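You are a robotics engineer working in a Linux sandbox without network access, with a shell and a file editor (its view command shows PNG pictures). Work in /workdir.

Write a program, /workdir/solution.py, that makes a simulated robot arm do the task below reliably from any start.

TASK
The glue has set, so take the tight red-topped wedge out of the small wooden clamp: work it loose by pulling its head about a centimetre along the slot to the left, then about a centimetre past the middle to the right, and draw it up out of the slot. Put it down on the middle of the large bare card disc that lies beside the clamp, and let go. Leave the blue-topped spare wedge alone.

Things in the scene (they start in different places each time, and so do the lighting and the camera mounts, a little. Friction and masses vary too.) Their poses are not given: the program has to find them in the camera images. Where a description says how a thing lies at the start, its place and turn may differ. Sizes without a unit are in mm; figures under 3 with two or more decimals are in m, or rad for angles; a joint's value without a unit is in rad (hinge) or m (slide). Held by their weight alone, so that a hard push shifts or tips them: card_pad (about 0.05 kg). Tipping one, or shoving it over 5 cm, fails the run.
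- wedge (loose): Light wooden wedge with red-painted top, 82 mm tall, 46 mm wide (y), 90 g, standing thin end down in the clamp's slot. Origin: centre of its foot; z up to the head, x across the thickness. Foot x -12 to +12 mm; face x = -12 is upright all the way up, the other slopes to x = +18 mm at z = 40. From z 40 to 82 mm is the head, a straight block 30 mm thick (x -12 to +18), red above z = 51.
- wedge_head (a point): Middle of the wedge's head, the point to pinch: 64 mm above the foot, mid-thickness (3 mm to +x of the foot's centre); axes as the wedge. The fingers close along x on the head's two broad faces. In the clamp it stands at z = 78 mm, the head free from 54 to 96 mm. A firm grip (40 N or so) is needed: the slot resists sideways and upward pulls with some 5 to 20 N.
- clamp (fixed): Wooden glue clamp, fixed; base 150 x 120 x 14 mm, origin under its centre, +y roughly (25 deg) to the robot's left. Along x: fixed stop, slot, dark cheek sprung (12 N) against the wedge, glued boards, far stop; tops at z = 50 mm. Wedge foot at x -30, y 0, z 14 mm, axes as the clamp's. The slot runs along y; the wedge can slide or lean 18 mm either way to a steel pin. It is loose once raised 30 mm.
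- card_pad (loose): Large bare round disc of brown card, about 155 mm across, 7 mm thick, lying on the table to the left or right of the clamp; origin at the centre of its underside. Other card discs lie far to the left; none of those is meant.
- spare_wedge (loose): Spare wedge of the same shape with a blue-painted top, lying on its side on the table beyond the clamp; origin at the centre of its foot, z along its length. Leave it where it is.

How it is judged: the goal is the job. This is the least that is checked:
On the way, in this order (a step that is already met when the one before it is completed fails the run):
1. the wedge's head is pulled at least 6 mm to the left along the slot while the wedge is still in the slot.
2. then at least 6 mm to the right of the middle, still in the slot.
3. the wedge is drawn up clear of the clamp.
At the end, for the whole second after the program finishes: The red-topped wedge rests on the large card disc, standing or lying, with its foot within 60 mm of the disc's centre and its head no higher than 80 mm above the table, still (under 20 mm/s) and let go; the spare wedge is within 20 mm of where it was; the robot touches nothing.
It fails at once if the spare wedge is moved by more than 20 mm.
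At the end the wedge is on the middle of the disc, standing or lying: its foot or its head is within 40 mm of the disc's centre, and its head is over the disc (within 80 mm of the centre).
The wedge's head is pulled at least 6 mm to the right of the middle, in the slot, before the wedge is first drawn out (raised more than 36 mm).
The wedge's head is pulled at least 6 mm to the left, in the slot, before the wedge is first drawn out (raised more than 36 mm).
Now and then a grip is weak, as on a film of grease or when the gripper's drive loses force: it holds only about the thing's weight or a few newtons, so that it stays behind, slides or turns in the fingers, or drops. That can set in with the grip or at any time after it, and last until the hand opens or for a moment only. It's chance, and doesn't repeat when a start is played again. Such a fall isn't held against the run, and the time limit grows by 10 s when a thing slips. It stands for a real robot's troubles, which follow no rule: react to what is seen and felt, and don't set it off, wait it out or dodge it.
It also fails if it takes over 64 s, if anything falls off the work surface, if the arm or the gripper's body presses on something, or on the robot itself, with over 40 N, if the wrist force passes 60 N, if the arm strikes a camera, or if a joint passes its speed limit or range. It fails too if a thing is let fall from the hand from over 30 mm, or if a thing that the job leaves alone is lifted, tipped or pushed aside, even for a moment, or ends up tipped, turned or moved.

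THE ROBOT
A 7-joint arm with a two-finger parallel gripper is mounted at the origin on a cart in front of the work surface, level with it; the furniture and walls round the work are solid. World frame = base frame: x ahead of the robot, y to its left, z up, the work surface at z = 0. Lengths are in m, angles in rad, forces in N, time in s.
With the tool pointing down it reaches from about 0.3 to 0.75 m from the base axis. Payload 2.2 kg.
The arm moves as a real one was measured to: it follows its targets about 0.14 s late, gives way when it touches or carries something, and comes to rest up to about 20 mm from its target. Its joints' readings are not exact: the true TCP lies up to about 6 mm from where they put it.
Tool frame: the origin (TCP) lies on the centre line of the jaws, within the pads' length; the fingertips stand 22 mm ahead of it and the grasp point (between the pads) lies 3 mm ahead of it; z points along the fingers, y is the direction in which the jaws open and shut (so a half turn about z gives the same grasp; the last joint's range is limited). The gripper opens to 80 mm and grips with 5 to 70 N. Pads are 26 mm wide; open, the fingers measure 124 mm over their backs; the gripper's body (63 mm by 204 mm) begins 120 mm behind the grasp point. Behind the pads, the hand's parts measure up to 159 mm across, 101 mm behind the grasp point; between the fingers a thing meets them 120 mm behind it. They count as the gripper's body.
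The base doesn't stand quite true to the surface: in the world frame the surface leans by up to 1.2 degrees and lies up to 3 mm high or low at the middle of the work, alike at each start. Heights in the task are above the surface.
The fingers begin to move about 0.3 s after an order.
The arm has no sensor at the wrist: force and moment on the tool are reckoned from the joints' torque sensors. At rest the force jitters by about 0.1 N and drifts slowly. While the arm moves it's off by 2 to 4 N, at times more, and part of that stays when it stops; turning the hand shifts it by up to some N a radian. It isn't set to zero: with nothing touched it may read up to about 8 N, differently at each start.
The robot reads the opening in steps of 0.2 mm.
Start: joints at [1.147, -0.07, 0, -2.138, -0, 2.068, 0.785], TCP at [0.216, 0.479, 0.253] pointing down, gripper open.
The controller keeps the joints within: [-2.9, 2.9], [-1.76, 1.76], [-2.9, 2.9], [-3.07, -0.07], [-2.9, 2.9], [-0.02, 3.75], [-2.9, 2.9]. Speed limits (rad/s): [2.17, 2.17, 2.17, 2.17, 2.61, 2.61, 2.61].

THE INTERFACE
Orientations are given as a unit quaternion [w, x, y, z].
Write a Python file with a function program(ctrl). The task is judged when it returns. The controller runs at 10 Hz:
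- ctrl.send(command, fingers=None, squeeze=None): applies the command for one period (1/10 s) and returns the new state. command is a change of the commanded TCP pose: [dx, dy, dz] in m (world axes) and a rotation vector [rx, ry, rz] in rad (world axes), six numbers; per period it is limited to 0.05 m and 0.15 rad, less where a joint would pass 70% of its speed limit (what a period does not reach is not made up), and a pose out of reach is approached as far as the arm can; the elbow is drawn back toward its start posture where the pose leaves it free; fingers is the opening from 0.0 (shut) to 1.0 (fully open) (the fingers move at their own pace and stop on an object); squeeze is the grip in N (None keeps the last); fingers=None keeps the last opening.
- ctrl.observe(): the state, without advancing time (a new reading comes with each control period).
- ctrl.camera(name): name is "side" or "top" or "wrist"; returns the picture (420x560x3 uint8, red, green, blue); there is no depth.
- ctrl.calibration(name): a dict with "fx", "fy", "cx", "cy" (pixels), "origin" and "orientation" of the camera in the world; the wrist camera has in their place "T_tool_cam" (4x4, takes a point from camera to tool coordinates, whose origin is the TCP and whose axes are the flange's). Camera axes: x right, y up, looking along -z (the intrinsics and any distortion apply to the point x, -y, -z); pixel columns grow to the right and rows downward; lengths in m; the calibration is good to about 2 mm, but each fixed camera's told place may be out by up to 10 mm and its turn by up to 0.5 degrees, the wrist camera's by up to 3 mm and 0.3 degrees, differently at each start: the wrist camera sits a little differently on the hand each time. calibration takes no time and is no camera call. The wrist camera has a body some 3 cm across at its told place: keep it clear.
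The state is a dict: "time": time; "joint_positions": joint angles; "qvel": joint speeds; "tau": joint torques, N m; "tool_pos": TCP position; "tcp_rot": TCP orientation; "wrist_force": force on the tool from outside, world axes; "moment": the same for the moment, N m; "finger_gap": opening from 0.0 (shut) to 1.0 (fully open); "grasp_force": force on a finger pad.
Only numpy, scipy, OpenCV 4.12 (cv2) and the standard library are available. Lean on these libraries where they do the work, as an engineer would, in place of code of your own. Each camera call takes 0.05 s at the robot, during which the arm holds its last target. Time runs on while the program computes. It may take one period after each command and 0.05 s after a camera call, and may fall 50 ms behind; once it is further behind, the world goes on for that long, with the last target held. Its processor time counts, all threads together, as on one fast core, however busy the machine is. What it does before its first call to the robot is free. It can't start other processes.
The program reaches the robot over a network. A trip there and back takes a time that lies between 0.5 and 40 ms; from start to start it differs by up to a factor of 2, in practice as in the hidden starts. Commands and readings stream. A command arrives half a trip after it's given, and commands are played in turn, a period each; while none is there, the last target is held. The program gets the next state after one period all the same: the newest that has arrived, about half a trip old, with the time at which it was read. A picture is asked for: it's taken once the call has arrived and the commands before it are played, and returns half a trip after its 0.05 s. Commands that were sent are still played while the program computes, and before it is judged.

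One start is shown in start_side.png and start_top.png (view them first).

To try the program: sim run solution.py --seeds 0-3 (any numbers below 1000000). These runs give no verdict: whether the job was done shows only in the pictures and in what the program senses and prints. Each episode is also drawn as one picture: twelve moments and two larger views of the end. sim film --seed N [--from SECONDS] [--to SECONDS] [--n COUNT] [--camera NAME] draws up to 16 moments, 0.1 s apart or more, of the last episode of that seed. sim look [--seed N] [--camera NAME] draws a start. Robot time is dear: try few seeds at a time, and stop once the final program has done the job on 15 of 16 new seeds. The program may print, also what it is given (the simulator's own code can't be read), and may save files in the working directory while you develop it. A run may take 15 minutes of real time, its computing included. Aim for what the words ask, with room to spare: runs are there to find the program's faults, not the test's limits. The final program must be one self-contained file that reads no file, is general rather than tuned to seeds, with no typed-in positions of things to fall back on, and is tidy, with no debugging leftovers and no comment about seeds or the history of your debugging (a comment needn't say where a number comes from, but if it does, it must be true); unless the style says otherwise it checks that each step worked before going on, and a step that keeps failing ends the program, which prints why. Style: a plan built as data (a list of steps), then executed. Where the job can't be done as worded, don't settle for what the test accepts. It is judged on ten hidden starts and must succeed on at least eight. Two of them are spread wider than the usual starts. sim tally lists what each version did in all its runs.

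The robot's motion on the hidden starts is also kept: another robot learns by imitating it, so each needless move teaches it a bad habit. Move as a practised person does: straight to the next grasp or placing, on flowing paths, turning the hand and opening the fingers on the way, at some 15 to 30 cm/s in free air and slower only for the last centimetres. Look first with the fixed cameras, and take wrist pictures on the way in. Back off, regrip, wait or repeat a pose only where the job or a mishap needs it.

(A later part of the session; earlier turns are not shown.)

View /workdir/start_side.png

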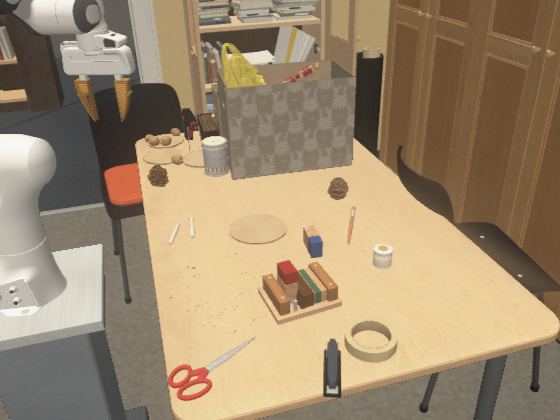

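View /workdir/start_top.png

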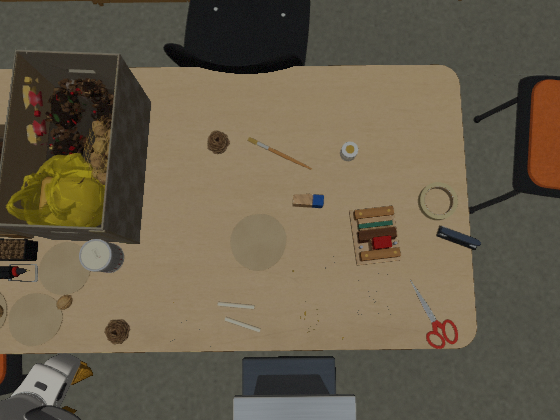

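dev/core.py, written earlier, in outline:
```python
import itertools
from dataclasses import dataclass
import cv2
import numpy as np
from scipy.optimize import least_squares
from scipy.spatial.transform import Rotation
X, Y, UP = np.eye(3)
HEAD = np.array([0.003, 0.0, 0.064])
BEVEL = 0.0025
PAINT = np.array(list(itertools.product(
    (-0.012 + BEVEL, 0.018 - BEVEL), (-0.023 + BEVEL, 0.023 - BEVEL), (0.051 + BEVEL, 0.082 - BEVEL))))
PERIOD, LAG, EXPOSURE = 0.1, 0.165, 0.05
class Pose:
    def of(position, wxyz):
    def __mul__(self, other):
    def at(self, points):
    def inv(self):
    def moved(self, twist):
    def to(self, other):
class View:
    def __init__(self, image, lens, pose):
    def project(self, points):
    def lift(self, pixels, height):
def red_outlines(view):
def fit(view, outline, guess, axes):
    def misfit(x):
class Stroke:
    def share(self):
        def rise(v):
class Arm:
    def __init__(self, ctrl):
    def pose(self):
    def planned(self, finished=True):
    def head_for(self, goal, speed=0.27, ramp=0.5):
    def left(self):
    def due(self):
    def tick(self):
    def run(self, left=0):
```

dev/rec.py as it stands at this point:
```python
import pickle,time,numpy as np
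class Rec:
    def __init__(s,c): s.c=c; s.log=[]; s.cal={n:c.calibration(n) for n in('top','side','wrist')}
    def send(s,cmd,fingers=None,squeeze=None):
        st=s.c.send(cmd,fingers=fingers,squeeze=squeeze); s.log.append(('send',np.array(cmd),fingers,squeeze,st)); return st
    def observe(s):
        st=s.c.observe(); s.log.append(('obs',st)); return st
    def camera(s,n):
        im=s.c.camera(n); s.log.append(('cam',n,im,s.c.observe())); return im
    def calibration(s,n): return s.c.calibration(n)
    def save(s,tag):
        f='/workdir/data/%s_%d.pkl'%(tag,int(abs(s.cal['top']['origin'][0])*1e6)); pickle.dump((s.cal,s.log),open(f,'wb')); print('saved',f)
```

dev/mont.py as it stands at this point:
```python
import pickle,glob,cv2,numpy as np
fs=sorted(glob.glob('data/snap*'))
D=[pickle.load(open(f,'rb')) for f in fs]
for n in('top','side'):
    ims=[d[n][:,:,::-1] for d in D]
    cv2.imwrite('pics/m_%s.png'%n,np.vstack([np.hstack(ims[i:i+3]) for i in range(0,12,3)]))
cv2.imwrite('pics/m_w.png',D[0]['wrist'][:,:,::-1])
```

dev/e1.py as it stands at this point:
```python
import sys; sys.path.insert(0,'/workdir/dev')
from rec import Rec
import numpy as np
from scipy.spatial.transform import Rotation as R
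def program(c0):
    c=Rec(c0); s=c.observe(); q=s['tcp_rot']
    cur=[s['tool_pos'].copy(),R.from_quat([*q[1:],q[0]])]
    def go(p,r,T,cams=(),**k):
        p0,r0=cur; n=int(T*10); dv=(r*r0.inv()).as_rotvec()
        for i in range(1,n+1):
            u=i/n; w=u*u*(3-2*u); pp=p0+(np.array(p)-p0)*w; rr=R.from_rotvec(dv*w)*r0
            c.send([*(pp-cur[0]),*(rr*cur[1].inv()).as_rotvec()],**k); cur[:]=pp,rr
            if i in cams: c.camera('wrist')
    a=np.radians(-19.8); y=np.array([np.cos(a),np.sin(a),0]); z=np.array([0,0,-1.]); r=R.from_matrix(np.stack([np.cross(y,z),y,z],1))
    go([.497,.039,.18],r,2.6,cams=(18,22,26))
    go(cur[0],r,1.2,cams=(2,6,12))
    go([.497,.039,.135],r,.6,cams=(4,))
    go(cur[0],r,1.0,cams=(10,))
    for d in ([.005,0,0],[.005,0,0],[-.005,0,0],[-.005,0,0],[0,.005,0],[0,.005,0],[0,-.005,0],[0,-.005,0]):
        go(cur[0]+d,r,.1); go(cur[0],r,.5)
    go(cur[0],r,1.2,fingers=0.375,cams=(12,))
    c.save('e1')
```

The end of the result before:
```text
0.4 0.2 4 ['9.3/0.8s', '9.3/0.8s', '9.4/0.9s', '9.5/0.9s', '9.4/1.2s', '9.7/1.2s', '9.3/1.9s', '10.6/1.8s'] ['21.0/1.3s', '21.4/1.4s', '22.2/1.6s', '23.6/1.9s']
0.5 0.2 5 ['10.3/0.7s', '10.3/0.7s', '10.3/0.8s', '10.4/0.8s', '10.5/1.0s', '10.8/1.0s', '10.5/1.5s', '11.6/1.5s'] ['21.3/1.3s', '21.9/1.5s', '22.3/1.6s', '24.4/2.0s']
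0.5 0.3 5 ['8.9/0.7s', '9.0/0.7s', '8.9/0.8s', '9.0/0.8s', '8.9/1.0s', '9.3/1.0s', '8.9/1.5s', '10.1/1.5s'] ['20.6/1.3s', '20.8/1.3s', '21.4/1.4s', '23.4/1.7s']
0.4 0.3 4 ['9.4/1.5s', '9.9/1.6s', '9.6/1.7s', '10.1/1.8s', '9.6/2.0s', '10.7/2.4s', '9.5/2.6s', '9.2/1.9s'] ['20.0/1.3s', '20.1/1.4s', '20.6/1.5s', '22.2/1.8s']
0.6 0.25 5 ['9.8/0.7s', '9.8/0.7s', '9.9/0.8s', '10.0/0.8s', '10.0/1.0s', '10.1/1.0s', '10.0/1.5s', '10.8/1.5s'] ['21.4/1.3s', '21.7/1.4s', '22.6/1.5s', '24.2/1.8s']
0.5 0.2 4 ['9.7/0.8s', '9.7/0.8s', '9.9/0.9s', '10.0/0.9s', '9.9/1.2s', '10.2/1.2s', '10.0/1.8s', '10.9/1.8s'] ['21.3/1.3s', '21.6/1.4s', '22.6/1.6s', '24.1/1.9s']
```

```bash
cd /workdir; cat > dev/p5.py <<'E'
import sys; sys.path.insert(0,'dev')
import core,pickle,glob
from core import *
np.set_printoptions(precision=1,suppress=True,linewidth=200)
cal,log=pickle.load(open(glob.glob('data/e2_*')[0],'rb'));c=cal['wrist'];T=c['T_tool_cam'];M=Pose(T[:3,3],Rotation.from_matrix(T[:3,:3]))
V=[]
for i,e in enumerate(log):
    if e[0]=='cam':
        s=log[i-1][4];t=Pose.of(s['tool_pos'],s['tcp_rot']);V.append((View(e[2],c,t*M),t,s))
r=Rotation.from_euler('z',-19.6,degrees=True)
cv2.imwrite('pics/z.png',cv2.resize(V[2][0].image[175:355,190:330,::-1],None,fx=5,fy=5,interpolation=cv2.INTER_NEAREST))
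for bev,zb,sq in[(.0025,.051,0),(.0025,.051,1),(.003,.051,1),(.003,.050,1),(.0035,.051,1),(.003,.052,1)]:
    o=[]
    for v,t,s in V:
        held=s['grasp_force']>5;q=.001*sq*held;core.BEVEL=B=bev
        core.PAINT=np.array(list(itertools.product((-0.012+B+q,0.018-B-q),(-0.023+B,0.023-B),(zb+B,0.082-B))))
        W=Pose((t.p if held else np.array([*t.p[:2],.075]))-r.apply(HEAD),r)
        W,e=fit(v,max(red_outlines(v),key=cv2.contourArea),W,[r.apply(X),UP]);o.append('%.1f/%.1f/%.2f'%(W.r.as_euler('ZYX',degrees=True)[2],W.at(HEAD)[2]*1e3,e))
    print(bev,zb,sq,o)
E
python3 dev/p5.py
```

View /workdir/pics/z.png

```text
0.0025 0.051 0 ['-3.6/82.3/0.25', '-3.5/84.2/0.25', '6.1/78.6/0.73', '7.0/81.1/0.79', '8.0/79.1/0.84', '8.2/81.0/0.84', '7.5/94.5/0.81', '9.2/142.9/0.80', '1.4/71.6/0.19']
0.0025 0.051 1 ['-3.6/82.3/0.25', '-3.5/84.2/0.25', '-7.4/85.5/0.72', '-6.0/87.8/0.67', '-5.3/85.6/0.73', '-5.8/87.8/0.80', '-6.0/101.3/0.75', '-5.0/149.6/0.79', '1.4/71.6/0.19']
0.003 0.051 1 ['-3.4/83.1/0.26', '-3.3/85.1/0.24', '-7.2/86.3/0.75', '-5.9/88.6/0.71', '-5.3/86.5/0.77', '-5.7/88.6/0.82', '-5.8/102.2/0.77', '-4.7/150.4/0.81', '1.6/72.6/0.18']
0.003 0.05 1 ['-3.9/83.1/0.26', '-4.0/85.0/0.25', '-7.8/86.3/0.76', '-6.4/88.6/0.71', '-5.9/86.5/0.78', '-6.2/88.6/0.83', '-6.4/102.2/0.78', '-5.3/150.5/0.82', '0.9/72.5/0.18']
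0.0035 0.051 1 ['-4.8/86.0/0.26', '-3.3/86.1/0.24', '-7.0/87.1/0.78', '-5.7/89.4/0.75', '-4.9/87.2/0.79', '-5.4/89.4/0.86', '-5.7/103.0/0.82', '-4.7/151.3/0.84', '2.0/73.5/0.20']
0.003 0.052 1 ['-2.8/83.1/0.26', '-2.6/85.2/0.24', '-6.6/86.3/0.74', '-5.1/88.6/0.69', '-4.4/86.4/0.76', '-4.9/88.5/0.82', '-5.2/102.1/0.77', '-4.0/150.4/0.80', '2.5/72.6/0.18']
```

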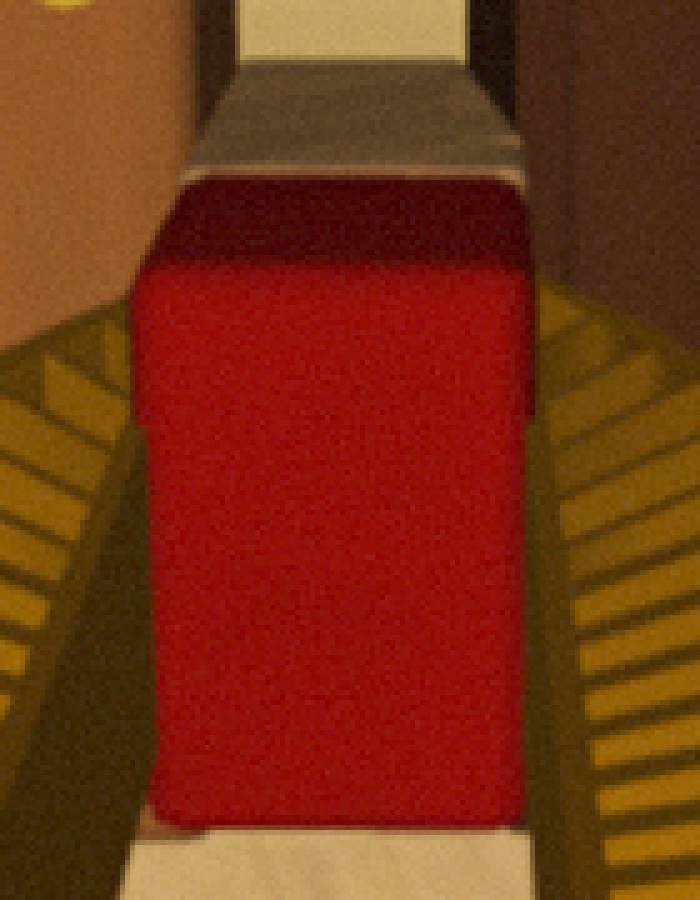

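```bash
cd /workdir; cat > solution.py <<'E'
"""Work the red-topped wedge loose, draw it out of the clamp and put it on the card disc.

The job is the list of steps in PLAN, at the end of the file. Each step checks its own result;
a step that fails names a remedy, itself a list of steps, which is put in front of what is left.
Units are metres, radians, newtons and seconds.
"""
import itertools
from collections import Counter
from dataclasses import dataclass
from typing import Callable

import cv2
import numpy as np
from scipy.optimize import least_squares
from scipy.spatial.transform import Rotation

cv2.setNumThreads(1)

X, Y, UP = np.eye(3)

# The wedge in its own frame. The paint is a box with rounded edges: PAINT grown by BEVEL.
HEAD = np.array([0.003, 0.0, 0.064])
BODY = np.array([(x, y, z) for y in (-0.023, 0.023) for x, z in
                 ((-0.012, 0.0), (0.012, 0.0), (0.018, 0.040), (0.018, 0.082), (-0.012, 0.082))])
BEVEL = 0.0025
PAINT_MIDDLE = np.array([0.003, 0.0, 0.0665])
PAINT = PAINT_MIDDLE + np.array(list(itertools.product((-1, 1), repeat=3))) * (
    np.array([0.015, 0.023, 0.0155]) - BEVEL)

# The clamp and the disc; heights are above the table.
SEAT, CLAMP_TOP, LOOSE_RISE = 0.014, 0.050, 0.030
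DISC_RADIUS, DISC_TOP = 0.0775, 0.007

# The robot.
PERIOD, LAG, EXPOSURE = 0.1, 0.165, 0.05
OPENING, GRASP_AHEAD, TIP_AHEAD, PAD_HALF = 0.080, 0.003, 0.022, 0.013
REACH = (0.28, 0.78)
SQUEEZE = 55.0

# How the job is done.
PULL = 0.0105           # of the head, to either side of the slot's middle
SLIP = 0.005            # a shift in the fingers beyond this is a slip
TILT = np.radians(9)    # a smaller tilt counts as level
JAW_PLAY = 0.026        # opening beyond the wedge's width when closing in or letting go
HOVER = 0.14            # above the grasp, where the reach turns downward
LOOKOUT = 0.22          # height of the hand when it searches for the wedge
TRIES = 4


class Failure(Exception):
    """A step did not work, and there is no remedy."""


class BadGrip(Failure):
    """The wedge is still where it was gripped, but is not held properly."""


class Astray(Failure):
    """The wedge is not where it should be and has to be searched for."""


# ---------------------------------------------------------------- geometry

@dataclass(frozen=True)
class Pose:
    p: np.ndarray
    r: Rotation

    @staticmethod
    def of(position, wxyz):
        return Pose(np.array(position), Rotation.from_quat(wxyz, scalar_first=True))

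    @staticmethod
    def putting(point, place, rotation):
        """The pose with this rotation that puts a local point at a place."""
        return Pose(place - rotation.apply(point), rotation)

    def __mul__(self, other):
        return Pose(self.at(other.p), self.r * other.r)

    def inv(self):
        return Pose(-self.r.inv().apply(self.p), self.r.inv())

    def at(self, points):
        return self.p + self.r.apply(points)

    def shifted(self, offset):
        return Pose(self.p + offset, self.r)

    def moved(self, twist):
        return Pose(self.p + twist[:3], Rotation.from_rotvec(twist[3:]) * self.r)

    def to(self, other):
        """The twist (shift and rotation vector, world axes) from this pose to another."""
        return np.r_[other.p - self.p, (other.r * self.r.inv()).as_rotvec()]


def unit(vector):
    return vector / np.linalg.norm(vector)


def apart(a, b):
    """Horizontal distance."""
    return np.linalg.norm((a - b)[..., :2], axis=-1)


def heading(vector):
    return np.arctan2(vector[1], vector[0])


def yaw(angle):
    return Rotation.from_rotvec(UP * angle)


def levelling(rotation):
    """The smallest turn that makes one of a body's axes vertical."""
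    axis = max(rotation.as_matrix().T, key=lambda a: abs(a[2]))
    return Rotation.align_vectors(UP, axis * np.sign(axis[2]))[0]


def bottom(wedge):
    return wedge.at(BODY)[:, 2].min()


def grid(low, high, cell, height):
    xs, ys = np.meshgrid(np.arange(low[0], high[0], cell), np.arange(low[1], high[1], cell),
                         indexing="ij")
    return np.stack([xs, ys, np.full_like(xs, height)], -1)


# ---------------------------------------------------------------- seeing

class View:
    """A picture with the pose of its camera and, for the wrist camera, of the hand."""

    def __init__(self, image, lens, pose, hand=None):
        self.image, self.pose, self.hand = image, pose, hand
        self.focal = np.array([lens["fx"], -lens["fy"]])
        self.centre = np.array([lens["cx"], lens["cy"]])
        self.axes = pose.r.as_matrix()

    def project(self, points):
        local = (points - self.pose.p) @ self.axes
        return self.centre + self.focal * local[..., :2] / -local[..., 2:]

    def lift(self, pixels, height):
        """Where the pixels' rays meet a horizontal plane."""
        flat = (pixels - self.centre) / self.focal
        rays = np.concatenate([flat, -np.ones_like(flat[..., :1])], -1) @ self.axes.T
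        return self.pose.p + rays * (height - self.pose.p[2]) / rays[..., 2:]

    def sample(self, pixels):
        return cv2.remap(self.image, pixels.astype(np.float32), None, cv2.INTER_LINEAR,
                         borderMode=cv2.BORDER_REPLICATE).astype(np.float32)

    def red_patches(self, height, least=3e-4):
        """(place, outline) of each red patch of some area (m^2), taken to lie at a height."""
        r, g, b = cv2.split(cv2.GaussianBlur(self.image.astype(np.float32), (0, 0), 0.8))
        red = (r - g > 15) & (r > 1.3 * g) & (np.abs(g - b) < 0.22 * (r - np.minimum(g, b)))
        red = cv2.morphologyEx(red.astype(np.uint8), cv2.MORPH_OPEN, np.ones((3, 3)))
        patches = []
        for contour in cv2.findContours(red, cv2.RETR_EXTERNAL, cv2.CHAIN_APPROX_NONE)[0]:
            outline = contour[:, 0].astype(float)
            place = self.lift(outline.mean(0), height)
            pixel = np.linalg.norm(place - self.pose.p) / self.focal[0]
            if cv2.contourArea(contour) * pixel ** 2 > least:
                patches.append((place, outline))
        return patches


def fit_wedge(view, outline, guess, turns):
    """Fit the paint's silhouette to an outline; the wedge may shift, and turn about `turns`.

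    Returns the wedge's pose and the mean misfit in pixels.
    """
    points = outline[::max(1, len(outline) // 70)]
    turns = np.reshape(turns, (-1, 3))
    corners = guess.r.apply(PAINT - PAINT_MIDDLE)
    start = view.lift((outline.min(0) + outline.max(0)) / 2, guess.at(PAINT_MIDDLE)[2])

    def misfit(x):
        world = start + x[:3] + Rotation.from_rotvec(x[3:] @ turns).apply(corners)
        pixels = view.project(world)
        hull = cv2.convexHull(pixels.astype(np.float32), returnPoints=False)[:, 0]
        edges = np.roll(pixels[hull], -1, 0) - pixels[hull]
        spokes = points[:, None] - pixels[hull]
        along = np.clip((spokes * edges).sum(2) / (edges ** 2).sum(1), 0, 1)
        distance = np.linalg.norm(spokes - along[..., None] * edges, axis=2)
        inside = (spokes[..., 0] * edges[:, 1] < spokes[..., 1] * edges[:, 0]).all(1)
        bevel = BEVEL * view.focal[0] / np.linalg.norm(world[hull] - view.pose.p, axis=1)
        # The outline runs through pixel centres, half a pixel inside the true edge.
        return np.where(inside, -1, 1) * distance.min(1) - bevel[distance.argmin(1)] + 0.5

    best = least_squares(misfit, np.zeros(3 + len(turns)), loss="soft_l1", ftol=1e-3, max_nfev=25,
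                         x_scale=[0.005] * 3 + [0.1] * len(turns))
    rotation = Rotation.from_rotvec(best.x[3:] @ turns) * guess.r
    return Pose.putting(PAINT_MIDDLE, start + best.x[:3], rotation), np.abs(best.fun).mean()


def fit_free_wedge(view, outline, guess):
    """Fit a wedge that may lie any way near the guess; a nearly level one is taken as level."""
    wedge, misfit = fit_wedge(view, outline, guess, (X, Y, UP))
    level = levelling(wedge.r)
    if level.magnitude() > TILT:
        return wedge, misfit
    guess = Pose.putting(PAINT_MIDDLE, wedge.at(PAINT_MIDDLE), level * wedge.r)
    return fit_wedge(view, outline, guess, UP)


def outline_evidence(view, wedge):
    """How far (0 to 1) edges in the picture bear out the silhouette of the wedge's bare wood."""
    hull = cv2.convexHull(view.project(wedge.at(BODY)).astype(np.float32))[:, 0]
    paint = cv2.convexHull(view.project(wedge.at(PAINT)).astype(np.float32))
    found = []
    for a, b in zip(hull, np.roll(hull, -1, 0)):
        points = [p for p in np.linspace(a, b, int(np.linalg.norm(b - a)))
                  if cv2.pointPolygonTest(paint, p.tolist(), True) < -8]
        if len(points) > 5:
            across = np.outer(np.arange(-5, 6), unit(b - a)[::-1] * (1, -1))
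            profile = view.sample(np.array(points)[:, None] + across)
            profile = cv2.blur(profile, (1, 7))
            step = np.linalg.norm(profile[:, 2:] - profile[:, :-2], axis=2).max(1)
            found.extend(np.minimum(step / 20, 1))
    return (sum(found) + 5) / (len(found) + 10)


def find_clamped_wedge(top):
    """The wedge's pose from above: a red patch with the green glued board next to it."""
    r, g, b = cv2.split(top.image.astype(np.float32))
    green = top.lift(np.argwhere((g - r > 15) & (g > b))[:, ::-1], CLAMP_TOP)
    pairs = [(place, green[apart(green, place) < 0.085])
             for place, _ in top.red_patches(SEAT + 0.078)]
    place, board = max(pairs, key=lambda pair: len(pair[1]), default=(None, ()))
    if len(board) < 40:
        raise Failure("no red wedge is seen in a clamp")
    across = np.linalg.eigh(np.cov(board[:, :2].T))[1][:, 0]
    across *= np.sign(across @ (board.mean(0) - place)[:2])
    return Pose.putting(HEAD, np.r_[place[:2], SEAT + HEAD[2]], yaw(heading(across)))


def ring_score(view, places, cell):
    """For each place of a grid, how well (up to 1) edges run round it at the disc's radius."""
    image = cv2.GaussianBlur(view.sample(view.project(places)), (0, 0), 0.9)
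    gx, gy = cv2.Sobel(image, -1, 0, 1, scale=1 / 8), cv2.Sobel(image, -1, 1, 0, scale=1 / 8)
    xx, yy, xy = (gx * gx).sum(2), (gy * gy).sum(2), (gx * gy).sum(2)
    strength = xx + yy + 2.0
    half = int((DISC_RADIUS + 0.01) / cell)
    x, y = np.mgrid[-half:half + 1, -half:half + 1] * cell
    ring = np.exp(-0.5 * ((np.hypot(x, y) - DISC_RADIUS) / 0.003) ** 2)
    ring, angle = ring / ring.sum(), 2 * np.arctan2(y, x)
    return (cv2.filter2D((xx - yy) / strength, -1, ring * np.cos(angle))
            + cv2.filter2D(2 * xy / strength, -1, ring * np.sin(angle)))


def find_disc(top, side, wedge):
    """The centre of the disc that both fixed cameras see beside the clamp, within reach."""
    cell = 0.003
    places = grid(wedge.p - (0.30, 0.62, 0), wedge.p + (0.35, 0.62, 0), cell, DISC_TOP)
    # The two cameras may disagree by some 3 cm.
    support = cv2.dilate(ring_score(side, places, cell), np.ones((25, 25)))
    score = ring_score(top, places, cell) + support
    radius, distance = np.hypot(places[..., 0], places[..., 1]), apart(places, wedge.p)
    score[(radius < REACH[0]) | (radius > REACH[1]) | (distance < 0.13) | (distance > 0.53)] = 0
    # The other discs lie far to the left.
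    score[places[..., 1] > 1.05 * places[..., 0]] = 0
    if score.max() < 0.85:
        raise Failure("no card disc is seen beside the clamp")
    return places.reshape(-1, 3)[score.argmax()]


def refine_disc(view, disc):
    """The disc's centre as the wrist camera sees it, or the old one if too little of it shows."""
    cell = 0.002
    places = grid(disc - 0.13, disc + 0.13, cell, disc[2])
    score = np.where(apart(places, disc) < 0.04, ring_score(view, places, cell), 0)
    return places.reshape(-1, 3)[score.argmax()] if score.max() > 0.3 else disc


def room_to_left(top, place):
    """The distance from a place to the nearest large dark thing on its left, seen from above."""
    places = grid(place - (0.18, 0.20, 0), place + (0.18, 0.35, 0), 0.004, 0.0)
    grey = top.sample(top.project(places)).mean(2)
    dark = (grey < 0.65 * np.percentile(grey, 70)).astype(np.uint8)
    things = places[cv2.morphologyEx(dark, cv2.MORPH_OPEN, np.ones((15, 15))) > 0] - place
    return things[(np.abs(things[:, 0]) < 0.12) & (things[:, 1] > 0.03), 1].min(initial=0.35)


# ---------------------------------------------------------------- moving

@dataclass
class Stroke:
    """A straight move that speeds up and slows down smoothly, each over the share `ramp`."""
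    twist: np.ndarray
    ticks: int
    ramp: float
    done: int = 0

    def so_far(self):
        def eased(u):
            u = min(u, self.ramp)
            return (u - self.ramp / np.pi * np.sin(np.pi * u / self.ramp)) / 2

        u, ramp = self.done / self.ticks, self.ramp
        covered = eased(u) + np.clip(u - ramp, 0, 1 - 2 * ramp) + ramp / 2 - eased(1 - u)
        return self.twist * covered / (1 - ramp)


class Arm:
    """Moves the hand along overlapping strokes, trimming out the soft arm's standing error."""

    def __init__(self, ctrl):
        self.ctrl = ctrl
        self.state = ctrl.observe()
        self.velocity = np.zeros(3)
        self.sent = self.aim = self.pose    # the controller's target, and where that is to go
        self.trim = np.zeros(6)
        self.opening = OPENING
        self.restart(self.pose)

    @property
    def pose(self):
        return Pose.of(self.state["tool_pos"], self.state["tcp_rot"])

    @property
    def gap(self):
        return self.state["finger_gap"] * OPENING

    def restart(self, pose):
        """Drop all strokes and take this pose as the one to hold."""
        self.origin, self.strokes = pose, []
        self.trail = [(self.state["time"], pose)]
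        self.aim = pose.moved(self.trim)

    def goal(self):
        pose = self.origin
        for stroke in self.strokes:
            pose = pose.moved(stroke.twist)
        return pose

    def head_for(self, goal, speed=0.27, ramp=0.5):
        """Start a stroke to a new goal; strokes still under way blend into it."""
        twist = self.goal().to(goal)
        cruise = max(np.linalg.norm(twist[:3]) / speed, np.linalg.norm(twist[3:]) / 0.9, 0.2)
        ramp = min(ramp, max(cruise, np.sqrt(cruise * ramp)))
        ticks = int(np.ceil((max(cruise, ramp) + ramp) / PERIOD))
        self.strokes.append(Stroke(twist, ticks, min(0.5, ramp / PERIOD / ticks)))

    def ticks_left(self):
        return max((stroke.ticks - stroke.done for stroke in self.strokes), default=0)

    def due(self):
        """Where the hand should be now, given the arm's lag."""
        then = self.state["time"] - LAG
        for (t0, a), (t1, b) in zip(self.trail[-2::-1], self.trail[::-1]):
            if t0 <= then < t1:
                return a.moved(a.to(b) * (then - t0) / (t1 - t0))
        return self.trail[0][1]

    def send(self):
        """Run one period with the target moved toward the aim."""
        twist = self.sent.to(self.aim)
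        twist /= max(1, np.linalg.norm(twist[:3]) / 0.04, np.linalg.norm(twist[3:]) / 0.12)
        before = self.state
        self.state = self.ctrl.send(twist, fingers=self.opening / OPENING, squeeze=SQUEEZE)
        self.sent = self.sent.moved(twist)
        self.velocity = (self.state["tool_pos"] - before["tool_pos"]) / max(
            self.state["time"] - before["time"], PERIOD)

    def tick(self, trim_height=True):
        """Follow the strokes for one period."""
        pose = self.origin
        for stroke in self.strokes:
            stroke.done = min(stroke.done + 1, stroke.ticks)
            pose = pose.moved(stroke.so_far())
        if not self.ticks_left():
            self.origin, self.strokes = pose, []
        speed = np.linalg.norm(pose.p - self.trail[-1][1].p) / PERIOD
        error = self.pose.to(self.due()) * (1, 1, trim_height, 1, 1, 1)
        limit = np.repeat((0.03, 0.1), 3)
        self.trim = np.clip(self.trim + 0.3 * error / (1 + (speed / 0.1) ** 2), -limit, limit)
        self.aim = pose.moved(self.trim)
        self.send()
        self.trail = self.trail[-5:] + [(self.state["time"], pose)]

    def run(self, ticks_left=0):
        while self.ticks_left() > ticks_left:
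            self.tick()

    def drag(self, axis, goal, slack, rate):
        """Pull against friction until the hand's coordinate along an axis is near the goal.

        The target is led ahead by up to `rate` a period, and held back for the arm's coasting.
        """
        for _ in range(50):
            if goal - self.pose.p @ axis <= slack:
                return
            if (self.aim.p - self.pose.p) @ axis > 0.10:
                break
            short = goal - (self.pose.p + 0.22 * self.velocity) @ axis
            self.aim = self.aim.shifted(axis * np.clip(0.5 * short, -rate, rate))
            self.send()
        self.slacken(axis)
        raise BadGrip("the wedge does not give way")

    def slacken(self, axis):
        """Stop pulling along an axis: hold the hand where it has come to."""
        self.restart(self.origin.shifted(axis * (axis @ (self.pose.p - self.origin.p))))

    def look(self, name):
        before, start = self.pose, self.state["time"]
        image, lens = self.ctrl.camera(name), self.ctrl.calibration(name)
        self.state = self.ctrl.observe()
        self.trail.append((self.state["time"], self.trail[-1][1]))
        if name != "wrist":
            return View(image, lens, Pose.of(lens["origin"], lens["orientation"]))
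        # The picture was taken one exposure before the newest reading.
        share = 1 - EXPOSURE / max(self.state["time"] - start, EXPOSURE)
        hand, mount = before.moved(before.to(self.pose) * share), lens["T_tool_cam"]
        return View(image, lens, hand * Pose(mount[:3, 3], Rotation.from_matrix(mount[:3, :3])), hand)


# ---------------------------------------------------------------- the steps

class Job:
    """What is known about the scene, and the steps that act on it."""

    def __init__(self, ctrl):
        self.arm = Arm(ctrl)
        self.wedge = None       # its pose when last seen
        self.slot = None        # its pose in the middle of the slot, once it has been gripped
        self.held = None        # its pose in the hand
        self.gripped = None     # the same when the fingers closed
        self.width = None       # its size between the fingers
        self.floor = None       # the height of its lowest point when the fingers closed
        self.table = 0.0        # the table's height at the clamp
        self.disc = None        # the centre of the disc's top
        self.other_reds = []    # places of red things that are not the wedge
        self.lean = 0.0         # of the hand about the jaws' axis, to keep the camera clear
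        self.cramped = False    # whether something tall stands close to the disc
        self.finished = False

    def grasp(self):
        """The hand's pose for pinching the wedge as it now stands or lies, and the width met."""
        x, y, z = self.wedge.r.as_matrix().T
        jaws, width = (x, 0.030) if abs(x[2]) < 0.65 else (y, 0.046)
        # Of the two equal grasps, take the one that keeps the last joint well within its range.
        jaws = jaws * np.sign(np.cos(heading(jaws) - heading(self.wedge.p) + np.radians(15)))
        down = unit(jaws * jaws[2] - UP)
        rotation = (Rotation.from_matrix(np.column_stack([np.cross(jaws, down), jaws, down]))
                    * Rotation.from_rotvec(Y * self.lean))
        point = HEAD if abs(z[2]) > 0.35 else HEAD - 0.012 * UP
        hand = Pose.putting(UP * GRASP_AHEAD, self.wedge.at(point), rotation)
        half = (width + JAW_PLAY) / 2
        tips = hand.at([(a, b, TIP_AHEAD) for a in (-PAD_HALF, PAD_HALF) for b in (-half, half)])
        return hand.shifted(UP * max(0.0, bottom(self.wedge) + 0.008 - tips[:, 2].min())), width

    def placing(self, rotation):
        """The hand's pose, turned as given, that rests the held wedge on the disc's middle."""
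        level = levelling(rotation * self.held.r)
        if level.magnitude() > TILT:
            rotation = level * rotation
        wedge = Pose.putting(UP * 0.035, self.disc, rotation * self.held.r)
        return wedge.shifted(UP * (self.disc[2] - bottom(wedge))) * self.held.inv()

    def in_hand(self):
        return self.held is not None and self.arm.gap > self.width - 0.012

    def on_middle(self):
        foot, head = apart(self.wedge.p, self.disc), apart(self.wedge.at(HEAD), self.disc)
        return min(foot, head) < 0.034 and foot < 0.050 and bottom(self.wedge) < self.disc[2] + 0.02

    def outline_near(self, view, guess):
        place = guess.at(PAINT_MIDDLE)
        patches = [(apart(seen, place), outline) for seen, outline in view.red_patches(place[2])]
        distance, outline = min(patches, key=lambda patch: patch[0], default=(np.inf, None))
        if distance > 0.07:
            raise Astray("the wedge is not seen where it was expected")
        return outline

    def see_wedge(self):
        """Measure the wedge's pose with the wrist camera while it is not held."""
        view = self.arm.look("wrist")
        outline = self.outline_near(view, self.wedge)
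        if self.slot is None:
            wedge, misfit = fit_wedge(view, outline, self.wedge, UP)
        else:
            wedge, misfit = fit_free_wedge(view, outline, self.wedge)
        if misfit > 1.5 or (wedge.r * self.wedge.r.inv()).magnitude() > 0.6:
            raise Astray("the wedge does not look as expected")
        self.wedge = wedge
        return view

    def see_held(self):
        """Measure the wedge's pose in the hand; it can only shift, and turn between the pads."""
        view = self.arm.look("wrist")
        guess = view.hand * self.held
        outline = self.outline_near(view, guess)
        # Leave out the stretches of the outline where the pads cover the wedge's edges.
        local = view.hand.inv().at(view.lift(outline, guess.at(BODY)[:, 2].max()))
        covered = (np.abs(local[:, 0]) < PAD_HALF + 0.005) & (
            np.abs(local[:, 1] - self.held.at(HEAD)[1]) > self.width / 2 - 0.005)
        self.wedge, _ = fit_wedge(view, outline[~covered], guess, view.hand.r.apply(Y))
        self.held = view.hand.inv() * self.wedge
        return view

    def check_hold(self, strict=True):
        """Make sure that the wedge came along, and if `strict` that it sits as it was gripped."""
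        if not self.in_hand():
            raise BadGrip("the fingers slid off the wedge")
        self.see_held()
        shift = np.linalg.norm(self.held.at(HEAD) - self.gripped.at(HEAD))
        turn = (self.held.r * self.gripped.r.inv()).magnitude()
        if strict and (shift > SLIP or turn > 2 * TILT):
            raise BadGrip(f"the wedge slipped by {shift * 1000:.0f} mm "
                          f"and {np.degrees(turn):.0f} degrees")

    def check_carried(self):
        if not self.in_hand():
            self.wedge, self.held = self.arm.pose * self.held, None
            raise Astray("the wedge fell from the fingers")

    def lower(self, floor, beyond):
        """Lower the held wedge until it is felt to rest, at most `beyond` below the floor."""
        arm, forces, step = self.arm, [], 0.0
        for _ in range(50):
            self.check_carried()
            height = bottom(arm.pose * self.held) - floor
            forces.append(arm.state["wrist_force"][2])
            resting = (len(forces) > 4 and arm.velocity[2] > -0.007
                       and forces[-1] > np.median(forces) + 2.5)
            if resting or height < -beyond:
                arm.aim = arm.aim.shifted(UP * 0.004)
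                return
            if height < 0.04 and beyond and arm.ticks_left() > 3:
                step = 0.0025
            else:
                ahead = height + LAG * arm.velocity[2] - 0.004
                step = np.clip(0.3 * ahead, 0.0025, min(step + 0.004, 0.015))
            arm.origin = arm.origin.shifted(-UP * step)
            arm.tick(trim_height=False)
        raise Failure("the wedge cannot be lowered")

    def open_fingers(self):
        arm = self.arm
        arm.opening = self.width + JAW_PLAY
        self.held = None
        for _ in range(15):
            arm.send()
            if arm.gap > self.width + 0.008:
                arm.restart(arm.pose)
                return
        raise Failure("the fingers do not open")

    def survey(self):
        top, side = self.arm.look("top"), self.arm.look("side")
        self.wedge = find_clamped_wedge(top)
        self.disc = find_disc(top, side, self.wedge)
        self.other_reds = [place for place, _ in top.red_patches(0.01, least=1e-4)
                           if apart(place, self.wedge.p) > 0.08]
        # The camera sits to the left of the hand, 164 mm up: lean it away from tall things.
        rooms = [room_to_left(top, place) for place in (self.wedge.p, self.disc)]
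        self.lean = np.clip((0.12 - min(rooms)) / 0.164, 0.0, 0.35)
        self.cramped = rooms[1] < 0.15

    def reach(self):
        """Swing over the wedge; the move is left running, to blend into the descent."""
        self.arm.head_for(self.grasp()[0].shifted(UP * HOVER))
        self.arm.run(ticks_left=6)

    def close_in(self):
        """Come down round the wedge, correcting the aim by wrist pictures on the way."""
        arm, first_seen = self.arm, self.wedge
        grasp, self.width = self.grasp()
        arm.head_for(grasp, speed=0.15)
        for height in (0.10, 0.055):
            if arm.pose.p[2] - grasp.p[2] < height:
                continue
            while arm.ticks_left() and arm.pose.p[2] - grasp.p[2] > height:
                arm.tick()
            self.see_wedge()
            grasp, self.width = self.grasp()
            arm.head_for(grasp, speed=0.08, ramp=0.3)
        arm.opening = self.width + JAW_PLAY
        if self.slot is None:
            # The top camera's error at the wedge is much the same at the disc.
            self.disc = self.disc + self.wedge.p - first_seen.p
        arm.run(ticks_left=1)

    def pinch(self):
        arm = self.arm
        arm.opening = 0.0
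        for _ in range(15):
            if arm.gap > self.width + 0.012:
                arm.tick()
            else:
                arm.send()
            if arm.state["grasp_force"] > 0.7 * SQUEEZE or arm.gap < self.width - 0.012:
                break
        if abs(arm.gap - self.width) > 0.012:
            raise Astray(f"the fingers closed to {arm.gap * 1000:.0f} mm, not on the wedge")
        self.held = arm.pose.inv() * self.wedge
        self.floor = bottom(self.wedge)
        if self.slot is None:
            self.slot, self.table = self.wedge, self.floor - SEAT
        if arm.state["grasp_force"] < 0.7 * SQUEEZE:
            raise BadGrip(f"the grip is only {arm.state['grasp_force']:.0f} N")
        self.see_held()
        self.gripped = self.held
        if np.linalg.norm(self.held.at(HEAD) - UP * GRASP_AHEAD) > 0.028:
            raise BadGrip("the wedge is held by its edge")

    def pull(self, side):
        """Pull the head along the slot to one side of the middle: 1 is left, -1 is right."""
        arm, axis = self.arm, side * self.slot.r.apply(Y)
        for _ in range(3):
            short = PULL - ((arm.pose * self.held).at(HEAD) - self.slot.at(HEAD)) @ axis
            arm.drag(axis, arm.pose.p @ axis + short, slack=0.0015, rate=0.006)
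            try:
                self.check_hold()
            finally:
                arm.slacken(axis)
            if (self.wedge.at(HEAD) - self.slot.at(HEAD)) @ axis > PULL - 0.0025:
                return
        raise BadGrip("the head does not follow the pull")

    def lift(self):
        """Draw the wedge up until it clears the clamp, or just the card if it is beside that."""
        arm = self.arm
        obstacle = DISC_TOP + 0.012 if apart(self.wedge.p, self.disc) < 0.12 else CLAMP_TOP + 0.004
        clear = max(self.table + obstacle, self.floor + 0.014)
        for height in (self.floor + 0.012, clear, clear, clear):
            goal = arm.pose.p[2] + clear + 0.018 - bottom(arm.pose * self.held)
            arm.drag(UP, goal, slack=clear + 0.018 - height, rate=0.010)
            try:
                self.check_hold(strict=height < clear)
                if height == clear and bottom(self.wedge) < min(clear - 0.005, self.floor + LOOSE_RISE):
                    raise BadGrip("the wedge stayed behind")
            except Failure:
                arm.slacken(UP)
                raise
            if bottom(self.wedge) > clear - 0.004:
                arm.restart(arm.origin.shifted(UP * (goal - arm.origin.p[2])))
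                return
        arm.slacken(UP)
        raise BadGrip("the wedge keeps sliding")

    def carry(self):
        """Carry the wedge over the disc, and check on both with the wrist camera."""
        arm = self.arm
        rotation = arm.goal().r
        if self.cramped:
            turn = heading(self.slot.r.apply(X)) - heading(rotation.apply(Y))
            rotation = yaw(turn) * rotation
        for ticks_left in (3, None):
            above = self.placing(rotation)
            arm.head_for(above.shifted(UP * (arm.goal().p[2] - above.p[2])))
            if ticks_left is None:
                return
            while arm.ticks_left() > ticks_left:
                arm.tick()
                self.check_carried()
            self.disc = refine_disc(self.see_held(), self.disc)

    def set_down(self):
        self.lower(self.disc[2], beyond=0.014)

    def let_go(self):
        self.wedge = self.arm.pose * self.held
        self.open_fingers()
        self.arm.head_for(self.arm.goal().shifted(UP * 0.075), speed=0.2)
        self.arm.run()

    def check_result(self):
        self.disc = refine_disc(self.see_wedge(), self.disc)
        if not self.on_middle():
            raise Astray("the wedge is not on the middle of the disc")
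        self.finished = True

    def put_back(self):
        """Let go of a badly held wedge where it was picked up, and see how it sits."""
        if self.in_hand() and bottom(self.wedge) > self.floor + 0.015:
            self.lower(self.floor + 0.003, beyond=0.0)
            self.wedge = self.arm.pose * self.held
        self.open_fingers()
        self.see_wedge()

    def search(self):
        """Rise with the fingers open, find the wedge wherever it lies, and measure its pose."""
        arm, last = self.arm, self.wedge.at(HEAD)
        if self.in_hand():
            self.open_fingers()
        arm.opening, self.held = OPENING, None
        arm.restart(arm.trail[-1][1])
        rotation, spot = levelling(arm.pose.r) * arm.pose.r, arm.goal().p
        for _ in range(4):
            arm.head_for(Pose(np.r_[spot[:2], LOOKOUT], rotation), speed=0.2)
            arm.run()
            for name in ("wrist", "side", "top"):
                view = arm.look(name)
                patches = [(place, outline) for place, outline in view.red_patches(0.03)
                           if apart(place, last) < 0.3
                           and all(apart(place, other) > 0.06 for other in self.other_reds)]
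                if patches:
                    break
            else:
                raise Astray("no camera sees the wedge")
            spot, outline = min(patches, key=lambda patch: apart(patch[0], last))
            if not REACH[0] < np.hypot(*spot[:2]) < REACH[1]:
                raise Failure("the wedge lies out of reach")
            if name == "wrist" and self.recognise(view, outline, spot):
                self.disc = refine_disc(view, self.disc)
                self.finished = self.on_middle()
                return
        raise Astray("the wedge's pose cannot be made out")

    def recognise(self, view, outline, spot):
        """Work out how a fallen wedge lies; False if its paint is not in clear view."""
        if apart(spot, view.hand.p) > 0.05:
            return False
        guesses = [Pose.putting(PAINT_MIDDLE, spot, Rotation.from_euler("xz", angles, degrees=True))
                   for angles in itertools.product((0, 45, 90, 135), range(0, 180, 30))]
        fits = sorted((fit_wedge(view, outline, guess, UP) for guess in guesses), key=lambda f: f[1])
        fits = [fit_free_wedge(view, outline, wedge) for wedge, _ in fits[:6]]
        best = min(misfit for _, misfit in fits)
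        if best > 1.2:
            return False

        def plausibility(wedge):
            height = bottom(wedge) - self.table
            local = self.slot.inv() * wedge
            on_clamp = apart(local.at(HEAD / 2), X * 0.03) < 0.11
            in_slot = on_clamp and abs(local.p[0]) < 0.006 and local.r.apply(UP)[2] > 0.9
            unsupported = max(0.0, -0.006 - height, height - (CLAMP_TOP if on_clamp else DISC_TOP) - 0.008)
            return outline_evidence(view, wedge) - unsupported / 0.02 + 0.2 * in_slot

        # The paint is nearly square from the side, so the wood may join it on any of four faces.
        options = [(Pose.putting(PAINT_MIDDLE, wedge.at(PAINT_MIDDLE),
                                 wedge.r * Rotation.from_euler("y", quarter, degrees=True)), misfit)
                   for wedge, misfit in fits for quarter in (0, 90, 180, 270)]
        self.wedge, _ = max(options, key=lambda option: plausibility(option[0]) - 0.5 * option[1])
        return True


# ---------------------------------------------------------------- the plan

@dataclass(frozen=True)
class Step:
    name: str
    action: Callable
    arguments: tuple = ()


REACH_OVER = Step("reach over the wedge", Job.reach)
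GRIP = [Step("close in on the wedge", Job.close_in),
        Step("pinch the wedge", Job.pinch)]
DELIVER = [Step("draw the wedge up", Job.lift),
           Step("carry it over the disc", Job.carry),
           Step("set it down", Job.set_down),
           Step("let go and withdraw", Job.let_go),
           Step("check the result", Job.check_result)]
LOOSEN = [Step("pull the head to the left", Job.pull, (1,)),
          Step("pull the head to the right", Job.pull, (-1,))]

PLAN = [Step("find the wedge and the disc", Job.survey), REACH_OVER, *GRIP, *LOOSEN, *DELIVER]
REGRIP = [Step("let go for a new grip", Job.put_back), *GRIP]
FETCH = [Step("search for the wedge", Job.search), REACH_OVER, *GRIP]


def program(ctrl):
    job, steps, failures = Job(ctrl), list(PLAN), Counter()
    while steps and not job.finished:
        step = steps[0]
        try:
            step.action(job, *step.arguments)
            steps.pop(0)
        except Failure as failure:
            failures[step] += 1
            if type(failure) is Failure or failures[step] >= TRIES:
                print(f"Stopped: cannot {step.name}: {failure}.")
                return
            print(f"{job.arm.state['time']:.1f} s, {step.name}: {failure}; trying again.")
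            if isinstance(failure, BadGrip):
                steps = REGRIP + [s for s in steps if s not in REGRIP]
            else:
                steps = FETCH + [s for s in steps if s in LOOSEN] + DELIVER
    print(f"Done after {job.arm.state['time']:.1f} s: the wedge is on the disc, its foot "
          f"{apart(job.wedge.p, job.disc) * 1000:.0f} mm from the centre.")
E
cat > dev/t_survey.py <<'E'
import sys; sys.path.insert(0,'.')
from solution import *
import pickle,glob,time
np.set_printoptions(precision=3,suppress=True)
for f in sorted(glob.glob('data/snap*')):
    d=pickle.load(open(f,'rb'));V={n:View(d[n],d[n+'_cal'],Pose.of(d[n+'_cal']['origin'],d[n+'_cal']['orientation'])) for n in('top','side')}
    t=time.process_time();w=find_clamped_wedge(V['top']);c=find_disc(V['top'],V['side'],w)
    print(w.at(HEAD),np.degrees(heading(w.r.apply(X))).round(1),c,[round(room_to_left(V['top'],p),3) for p in(w.p,c)],round(time.process_time()-t,3))
E
python3 dev/t_survey.py
cat > dev/w.py <<'E'
import sys; sys.path.insert(0,'/workdir/dev'); sys.path.insert(0,'/workdir')
from rec import Rec
import numpy as np, solution as S, traceback
np.set_printoptions(precision=1,suppress=True,linewidth=200)
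def instrument(hook=None):
    J=S.Job
    def desc(W): return '%s ypr %s'%(W.at(S.HEAD)*1e3,W.r.as_euler('ZYX',degrees=True))
    for n in('see_wedge','see_held','recognise'):
        def mk(n,f):
            def g(s,*a):
                v=f(s,*a);x=''
                if s.slot is not None: x+=' slot%s'%((s.slot.inv().at(s.wedge.at(S.HEAD))-S.HEAD)*1e3)
                if s.held is not None: x+=' held%s'%(s.held.at(S.HEAD)*1e3)
                print('   %.2f %s %s%s'%(s.arm.state['time'],n,desc(s.wedge),x),v if n=='recognise' else '');return v
            return g
        setattr(J,n,mk(n,getattr(J,n)))
    rd=S.refine_disc
    def rd2(v,d):
        r=rd(v,d);pl=S.grid(d-.13,d+.13,.002,d[2]);sc=S.ring_score(v,pl,.002);print('   disc',r*1e3,'by',(r-d)*1e3,'%.2f'%sc[S.apart(pl,d)<.04].max());return r
    S.refine_disc=rd2
    for st in set(S.PLAN+S.REGRIP+S.FETCH):
        def mk(st,f):
            def g(j,*a):
                print('%.2f %s'%(j.arm.state['time'],st.name)+(' lean %.0f'%np.degrees(j.lean) if st.name.startswith('reach') else ''))
                if hook: hook(st.name,j)
                return f(j,*a)
            return g
        object.__setattr__(st,'action',mk(st,st.action))
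def program(c0):
    c=Rec(c0);instrument()
    try: S.program(c)
    except Exception: print(traceback.format_exc())
    c.save('w')
E
sim run dev/w.py --seeds 0,1,8
```

```text
[0.5   0.039 0.078] -19.7 [ 0.533 -0.241  0.007] [np.float64(0.35), np.float64(0.35)] 0.047
[ 0.483 -0.045  0.078] 17.9 [0.519 0.321 0.007] [np.float64(0.35), np.float64(0.104)] 0.043
[0.592 0.221 0.078] -16.5 [ 0.637 -0.074  0.007] [np.float64(0.196), np.float64(0.35)] 0.04
[ 0.5   -0.181  0.078] 3.5 [0.524 0.123 0.007] [np.float64(0.35), np.float64(0.284)] 0.04
[0.551 0.222 0.078] -17.0 [ 0.554 -0.112  0.007] [np.float64(0.192), np.float64(0.35)] 0.042
[ 0.563 -0.228  0.078] -8.7 [0.635 0.118 0.007] [np.float64(0.35), np.float64(0.288)] 0.039
[0.487 0.179 0.078] -4.8 [ 0.544 -0.123  0.007] [np.float64(0.232), np.float64(0.35)] 0.042
[ 0.61  -0.192  0.078] -10.4 [0.655 0.124 0.007] [np.float64(0.35), np.float64(0.284)] 0.041
[0.529 0.286 0.078] 11.5 [ 0.589 -0.076  0.007] [np.float64(0.124), np.float64(0.35)] 0.044
[0.485 0.26  0.078] -14.4 [ 0.485 -0.071  0.007] [np.float64(0.16), np.float64(0.35)] 0.041
[ 0.583 -0.18   0.078] 11.4 [0.619 0.093 0.007] [np.float64(0.35), np.float64(0.32)] 0.047
[0.482 0.282 0.078] -19.1 [ 0.506 -0.01   0.007] [np.float64(0.132), np.float64(0.35)] 0.039
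seed 0: ran (13.39 s, 0.06 s of it while the program computed)
  peaks (forces smoothed over 0.04 s; joint_speed as a share of its limit): {'wrist_N': 8.62, 'joint_speed': 0.23}
  printed:
    0.00 find the wedge and the disc
    0.12 reach over the wedge lean 0
    2.08 close in on the wedge
       2.95 see_wedge [494.   34.9  80. ] ypr [-19.9   0.    0. ] 
       3.22 see_wedge [494.   34.7  80. ] ypr [-19.2   0.    0. ] 
    3.62 pinch the wedge
       4.38 see_held [494.9  34.7  81.2] ypr [-19.2   0.   -0.7] slot[0.9 0.3 1.2] held[-0.2  0.3  0.3] 
    4.38 pull the head to the left
       5.15 see_held [498.   44.3  82.9] ypr [-19.1  -0.3  -0.3] slot[ 0.7 10.4  2.9] held[-0.1  0.4 -0.1] 
    5.15 pull the head to the right
       7.02 see_held [492.4  25.8  82. ] ypr [-19.4   0.2   1.6] slot[ 1.4 -8.9  1.9] held[0.  0.4 0.1] 
    7.02 draw the wedge up
       7.58 see_held [493.6  29.1  99.2] ypr [-19.1   0.3   1.1] slot[ 1.4 -5.4 19.2] held[-0.   0.4  0.1] 
       7.85 see_held [495.   31.8 125.9] ypr [-18.8  -0.1   1.7] slot[ 1.9 -2.4 45.9] held[-0.1  0.3  0.3] 
    7.85 carry it over the disc
       9.22 see_held [ 514.9 -199.6  142.5] ypr [-19.4  -0.9   0.8] slot[  96.9 -214.4   62.5] held[-0.2  0.2  0.7] 
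       disc [ 533.2 -243.3    9. ] by [6. 2. 0.] 0.39
    9.22 set it down
    10.62 let go and withdraw
    12.02 check the result
       12.08 see_wedge [ 539.3 -246.9   73.3] ypr [-18.9   0.    0. ] slot[ 135.5 -251.    -6.8] 
       disc [ 531.2 -243.3    9. ] by [-2.  0.  0.] 0.33
    Done after 12.1 s: the wedge is on the disc, its foot 6 mm from the centre.
    saved /workdir/data/w_422713.pkl
seed 1: ran (16.65 s, 0.06 s of it while the program computed)
  peaks (forces smoothed over 0.04 s; joint_speed as a share of its limit): {'wrist_N': 6.36, 'joint_speed': 0.39}
  printed:
    0.00 find the wedge and the disc
    0.13 reach over the wedge lean 6
    2.29 close in on the wedge
       3.16 see_wedge [488.5 -63.4  76.5] ypr [17.3  0.   0. ] 
       3.53 see_wedge [488.2 -62.3  80.5] ypr [18.2  0.   0. ] 
    3.93 pinch the wedge
       4.70 see_held [488.6 -62.1  81.5] ypr [18.2 -0.  -1.8] slot[0.4 0.1 1.1] held[ 1.  -2.7 -1.2] 
    4.70 pull the head to the left
       5.28 see_held [488.4 -61.9  82.5] ypr [18.9  0.1 -2.6] slot[0.3 0.3 2.1] held[-8.1 -3.1 -6. ] 
    5.3 s, pull the head to the left: the wedge slipped by 10 mm and 2 degrees; trying again.
    5.28 let go for a new grip
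       5.84 see_wedge [488.4 -61.9  82.3] ypr [17.7  0.   0. ] slot[0.2 0.3 1.8] 
    5.84 close in on the wedge
    6.44 pinch the wedge
       7.22 see_held [488.3 -62.   82.4] ypr [17.7 -0.  -3.1] slot[0.1 0.3 2. ] held[ 1.2 -2.8  2.5] 
    7.22 pull the head to the left
       7.98 see_held [485.3 -52.7  84.6] ypr [17.6  0.2 -3. ] slot[ 0.2 10.   4.1] held[ 1.1 -2.9  2.7] 
    7.98 pull the head to the right
       9.56 see_held [490.9 -71.4  91. ] ypr [17.2 -0.3 -1.5] slot[-0.3 -9.5 10.6] held[ 1.2 -2.9  2.9] 
    9.56 draw the wedge up
       10.03 see_held [491.1 -70.6  99.3] ypr [17.6  0.1 -2.4] slot[ 0.1 -8.8 18.9] held[ 1.2 -2.8  2.7] 
       10.30 see_held [491.5 -71.1 126. ] ypr [17.7 -0.1 -1.5] slot[ 0.4 -9.4 45.5] held[ 1.3 -2.8  2.7] 
    10.30 carry it over the disc
       12.07 see_held [513.4 252.  147.4] ypr [18.  -0.1 -6.3] slot[122.1 290.7  66.9] held[ 0.3 -3.   3.1] 
       disc [526.4 305.8   9.5] by [2. 2. 0.] 0.48
    12.07 set it down
    13.87 let go and withdraw
    15.27 check the result
       15.34 see_wedge [533.  308.   57.2] ypr [18.1  0.   0. ] slot[158.2 337.7 -23.3] 
       disc [526.4 305.8   9.5] by [0. 0. 0.] 0.44
    Done after 15.3 s: the wedge is on the disc, its foot 4 mm from the centre.
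    saved /workdir/data/w_417574.pkl
seed 8: ran (12.28 s, 0.06 s of it while the program computed)
  peaks (forces smoothed over 0.04 s; joint_speed as a share of its limit): {'wrist_N': 6.52, 'joint_speed': 0.37}
  printed:
    0.00 find the wedge and the disc
    0.12 reach over the wedge lean 0
    1.48 close in on the wedge
       2.25 see_wedge [529.  290.9  78.4] ypr [10.6  0.   0. ] 
       2.72 see_wedge [528.8 290.3  77.6] ypr [10.9  0.   0. ] 
    3.12 pinch the wedge
       3.88 see_held [528.8 290.6  79.4] ypr [10.9  0.  -1.8] slot[0.  0.3 1.8] held[-1.3 -1.8 -1. ] 
    3.88 pull the head to the left
       4.65 see_held [526.9 299.7  80.2] ypr [11.3 -0.3 -1.7] slot[-0.1  9.6  2.6] held[-1.3 -1.6 -1.2] 
    4.65 pull the head to the right
       5.62 see_held [530.9 281.2  80.6] ypr [11.  -0.1 -0. ] slot[ 0.4 -9.3  3. ] held[-1.1 -1.6 -1. ] 
    5.62 draw the wedge up
       6.18 see_held [530.3 283.6  99.1] ypr [11.3 -0.3  0.2] slot[ 0.2 -6.9 21.5] held[-1.2 -1.6 -0.9] 
       6.45 see_held [528.6 287.  127. ] ypr [11.6 -0.5  1.1] slot[-0.9 -3.2 49.4] held[-1.3 -1.6 -0.8] 
    6.45 carry it over the disc
       8.11 see_held [574.6 -25.5 137.5] ypr [10.7  0.3 -1.6] slot[ -15.  -318.8   59.9] held[-1.3 -1.7 -0.7] 
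       disc [586.9 -72.3   6.6] by [-2.  0.  0.] 0.37
    8.11 set it down
    9.51 let go and withdraw
    10.91 check the result
       10.97 see_wedge [592.9 -71.8  72.8] ypr [11.  0.  0.] slot[  -5.8 -367.7   -4.8] 
       disc [586.9 -74.3   6.6] by [ 0. -2.  0.] 0.44
    Done after 11.0 s: the wedge is on the disc, its foot 4 mm from the centre.
    saved /workdir/data/w_394987.pkl
seed 0 drawn, picture: /workdir/pics/film_17_0.png
seed 1 drawn, picture: /workdir/pics/film_17_1.png
seed 8 drawn, picture: /workdir/pics/film_17_8.png
3 run
```

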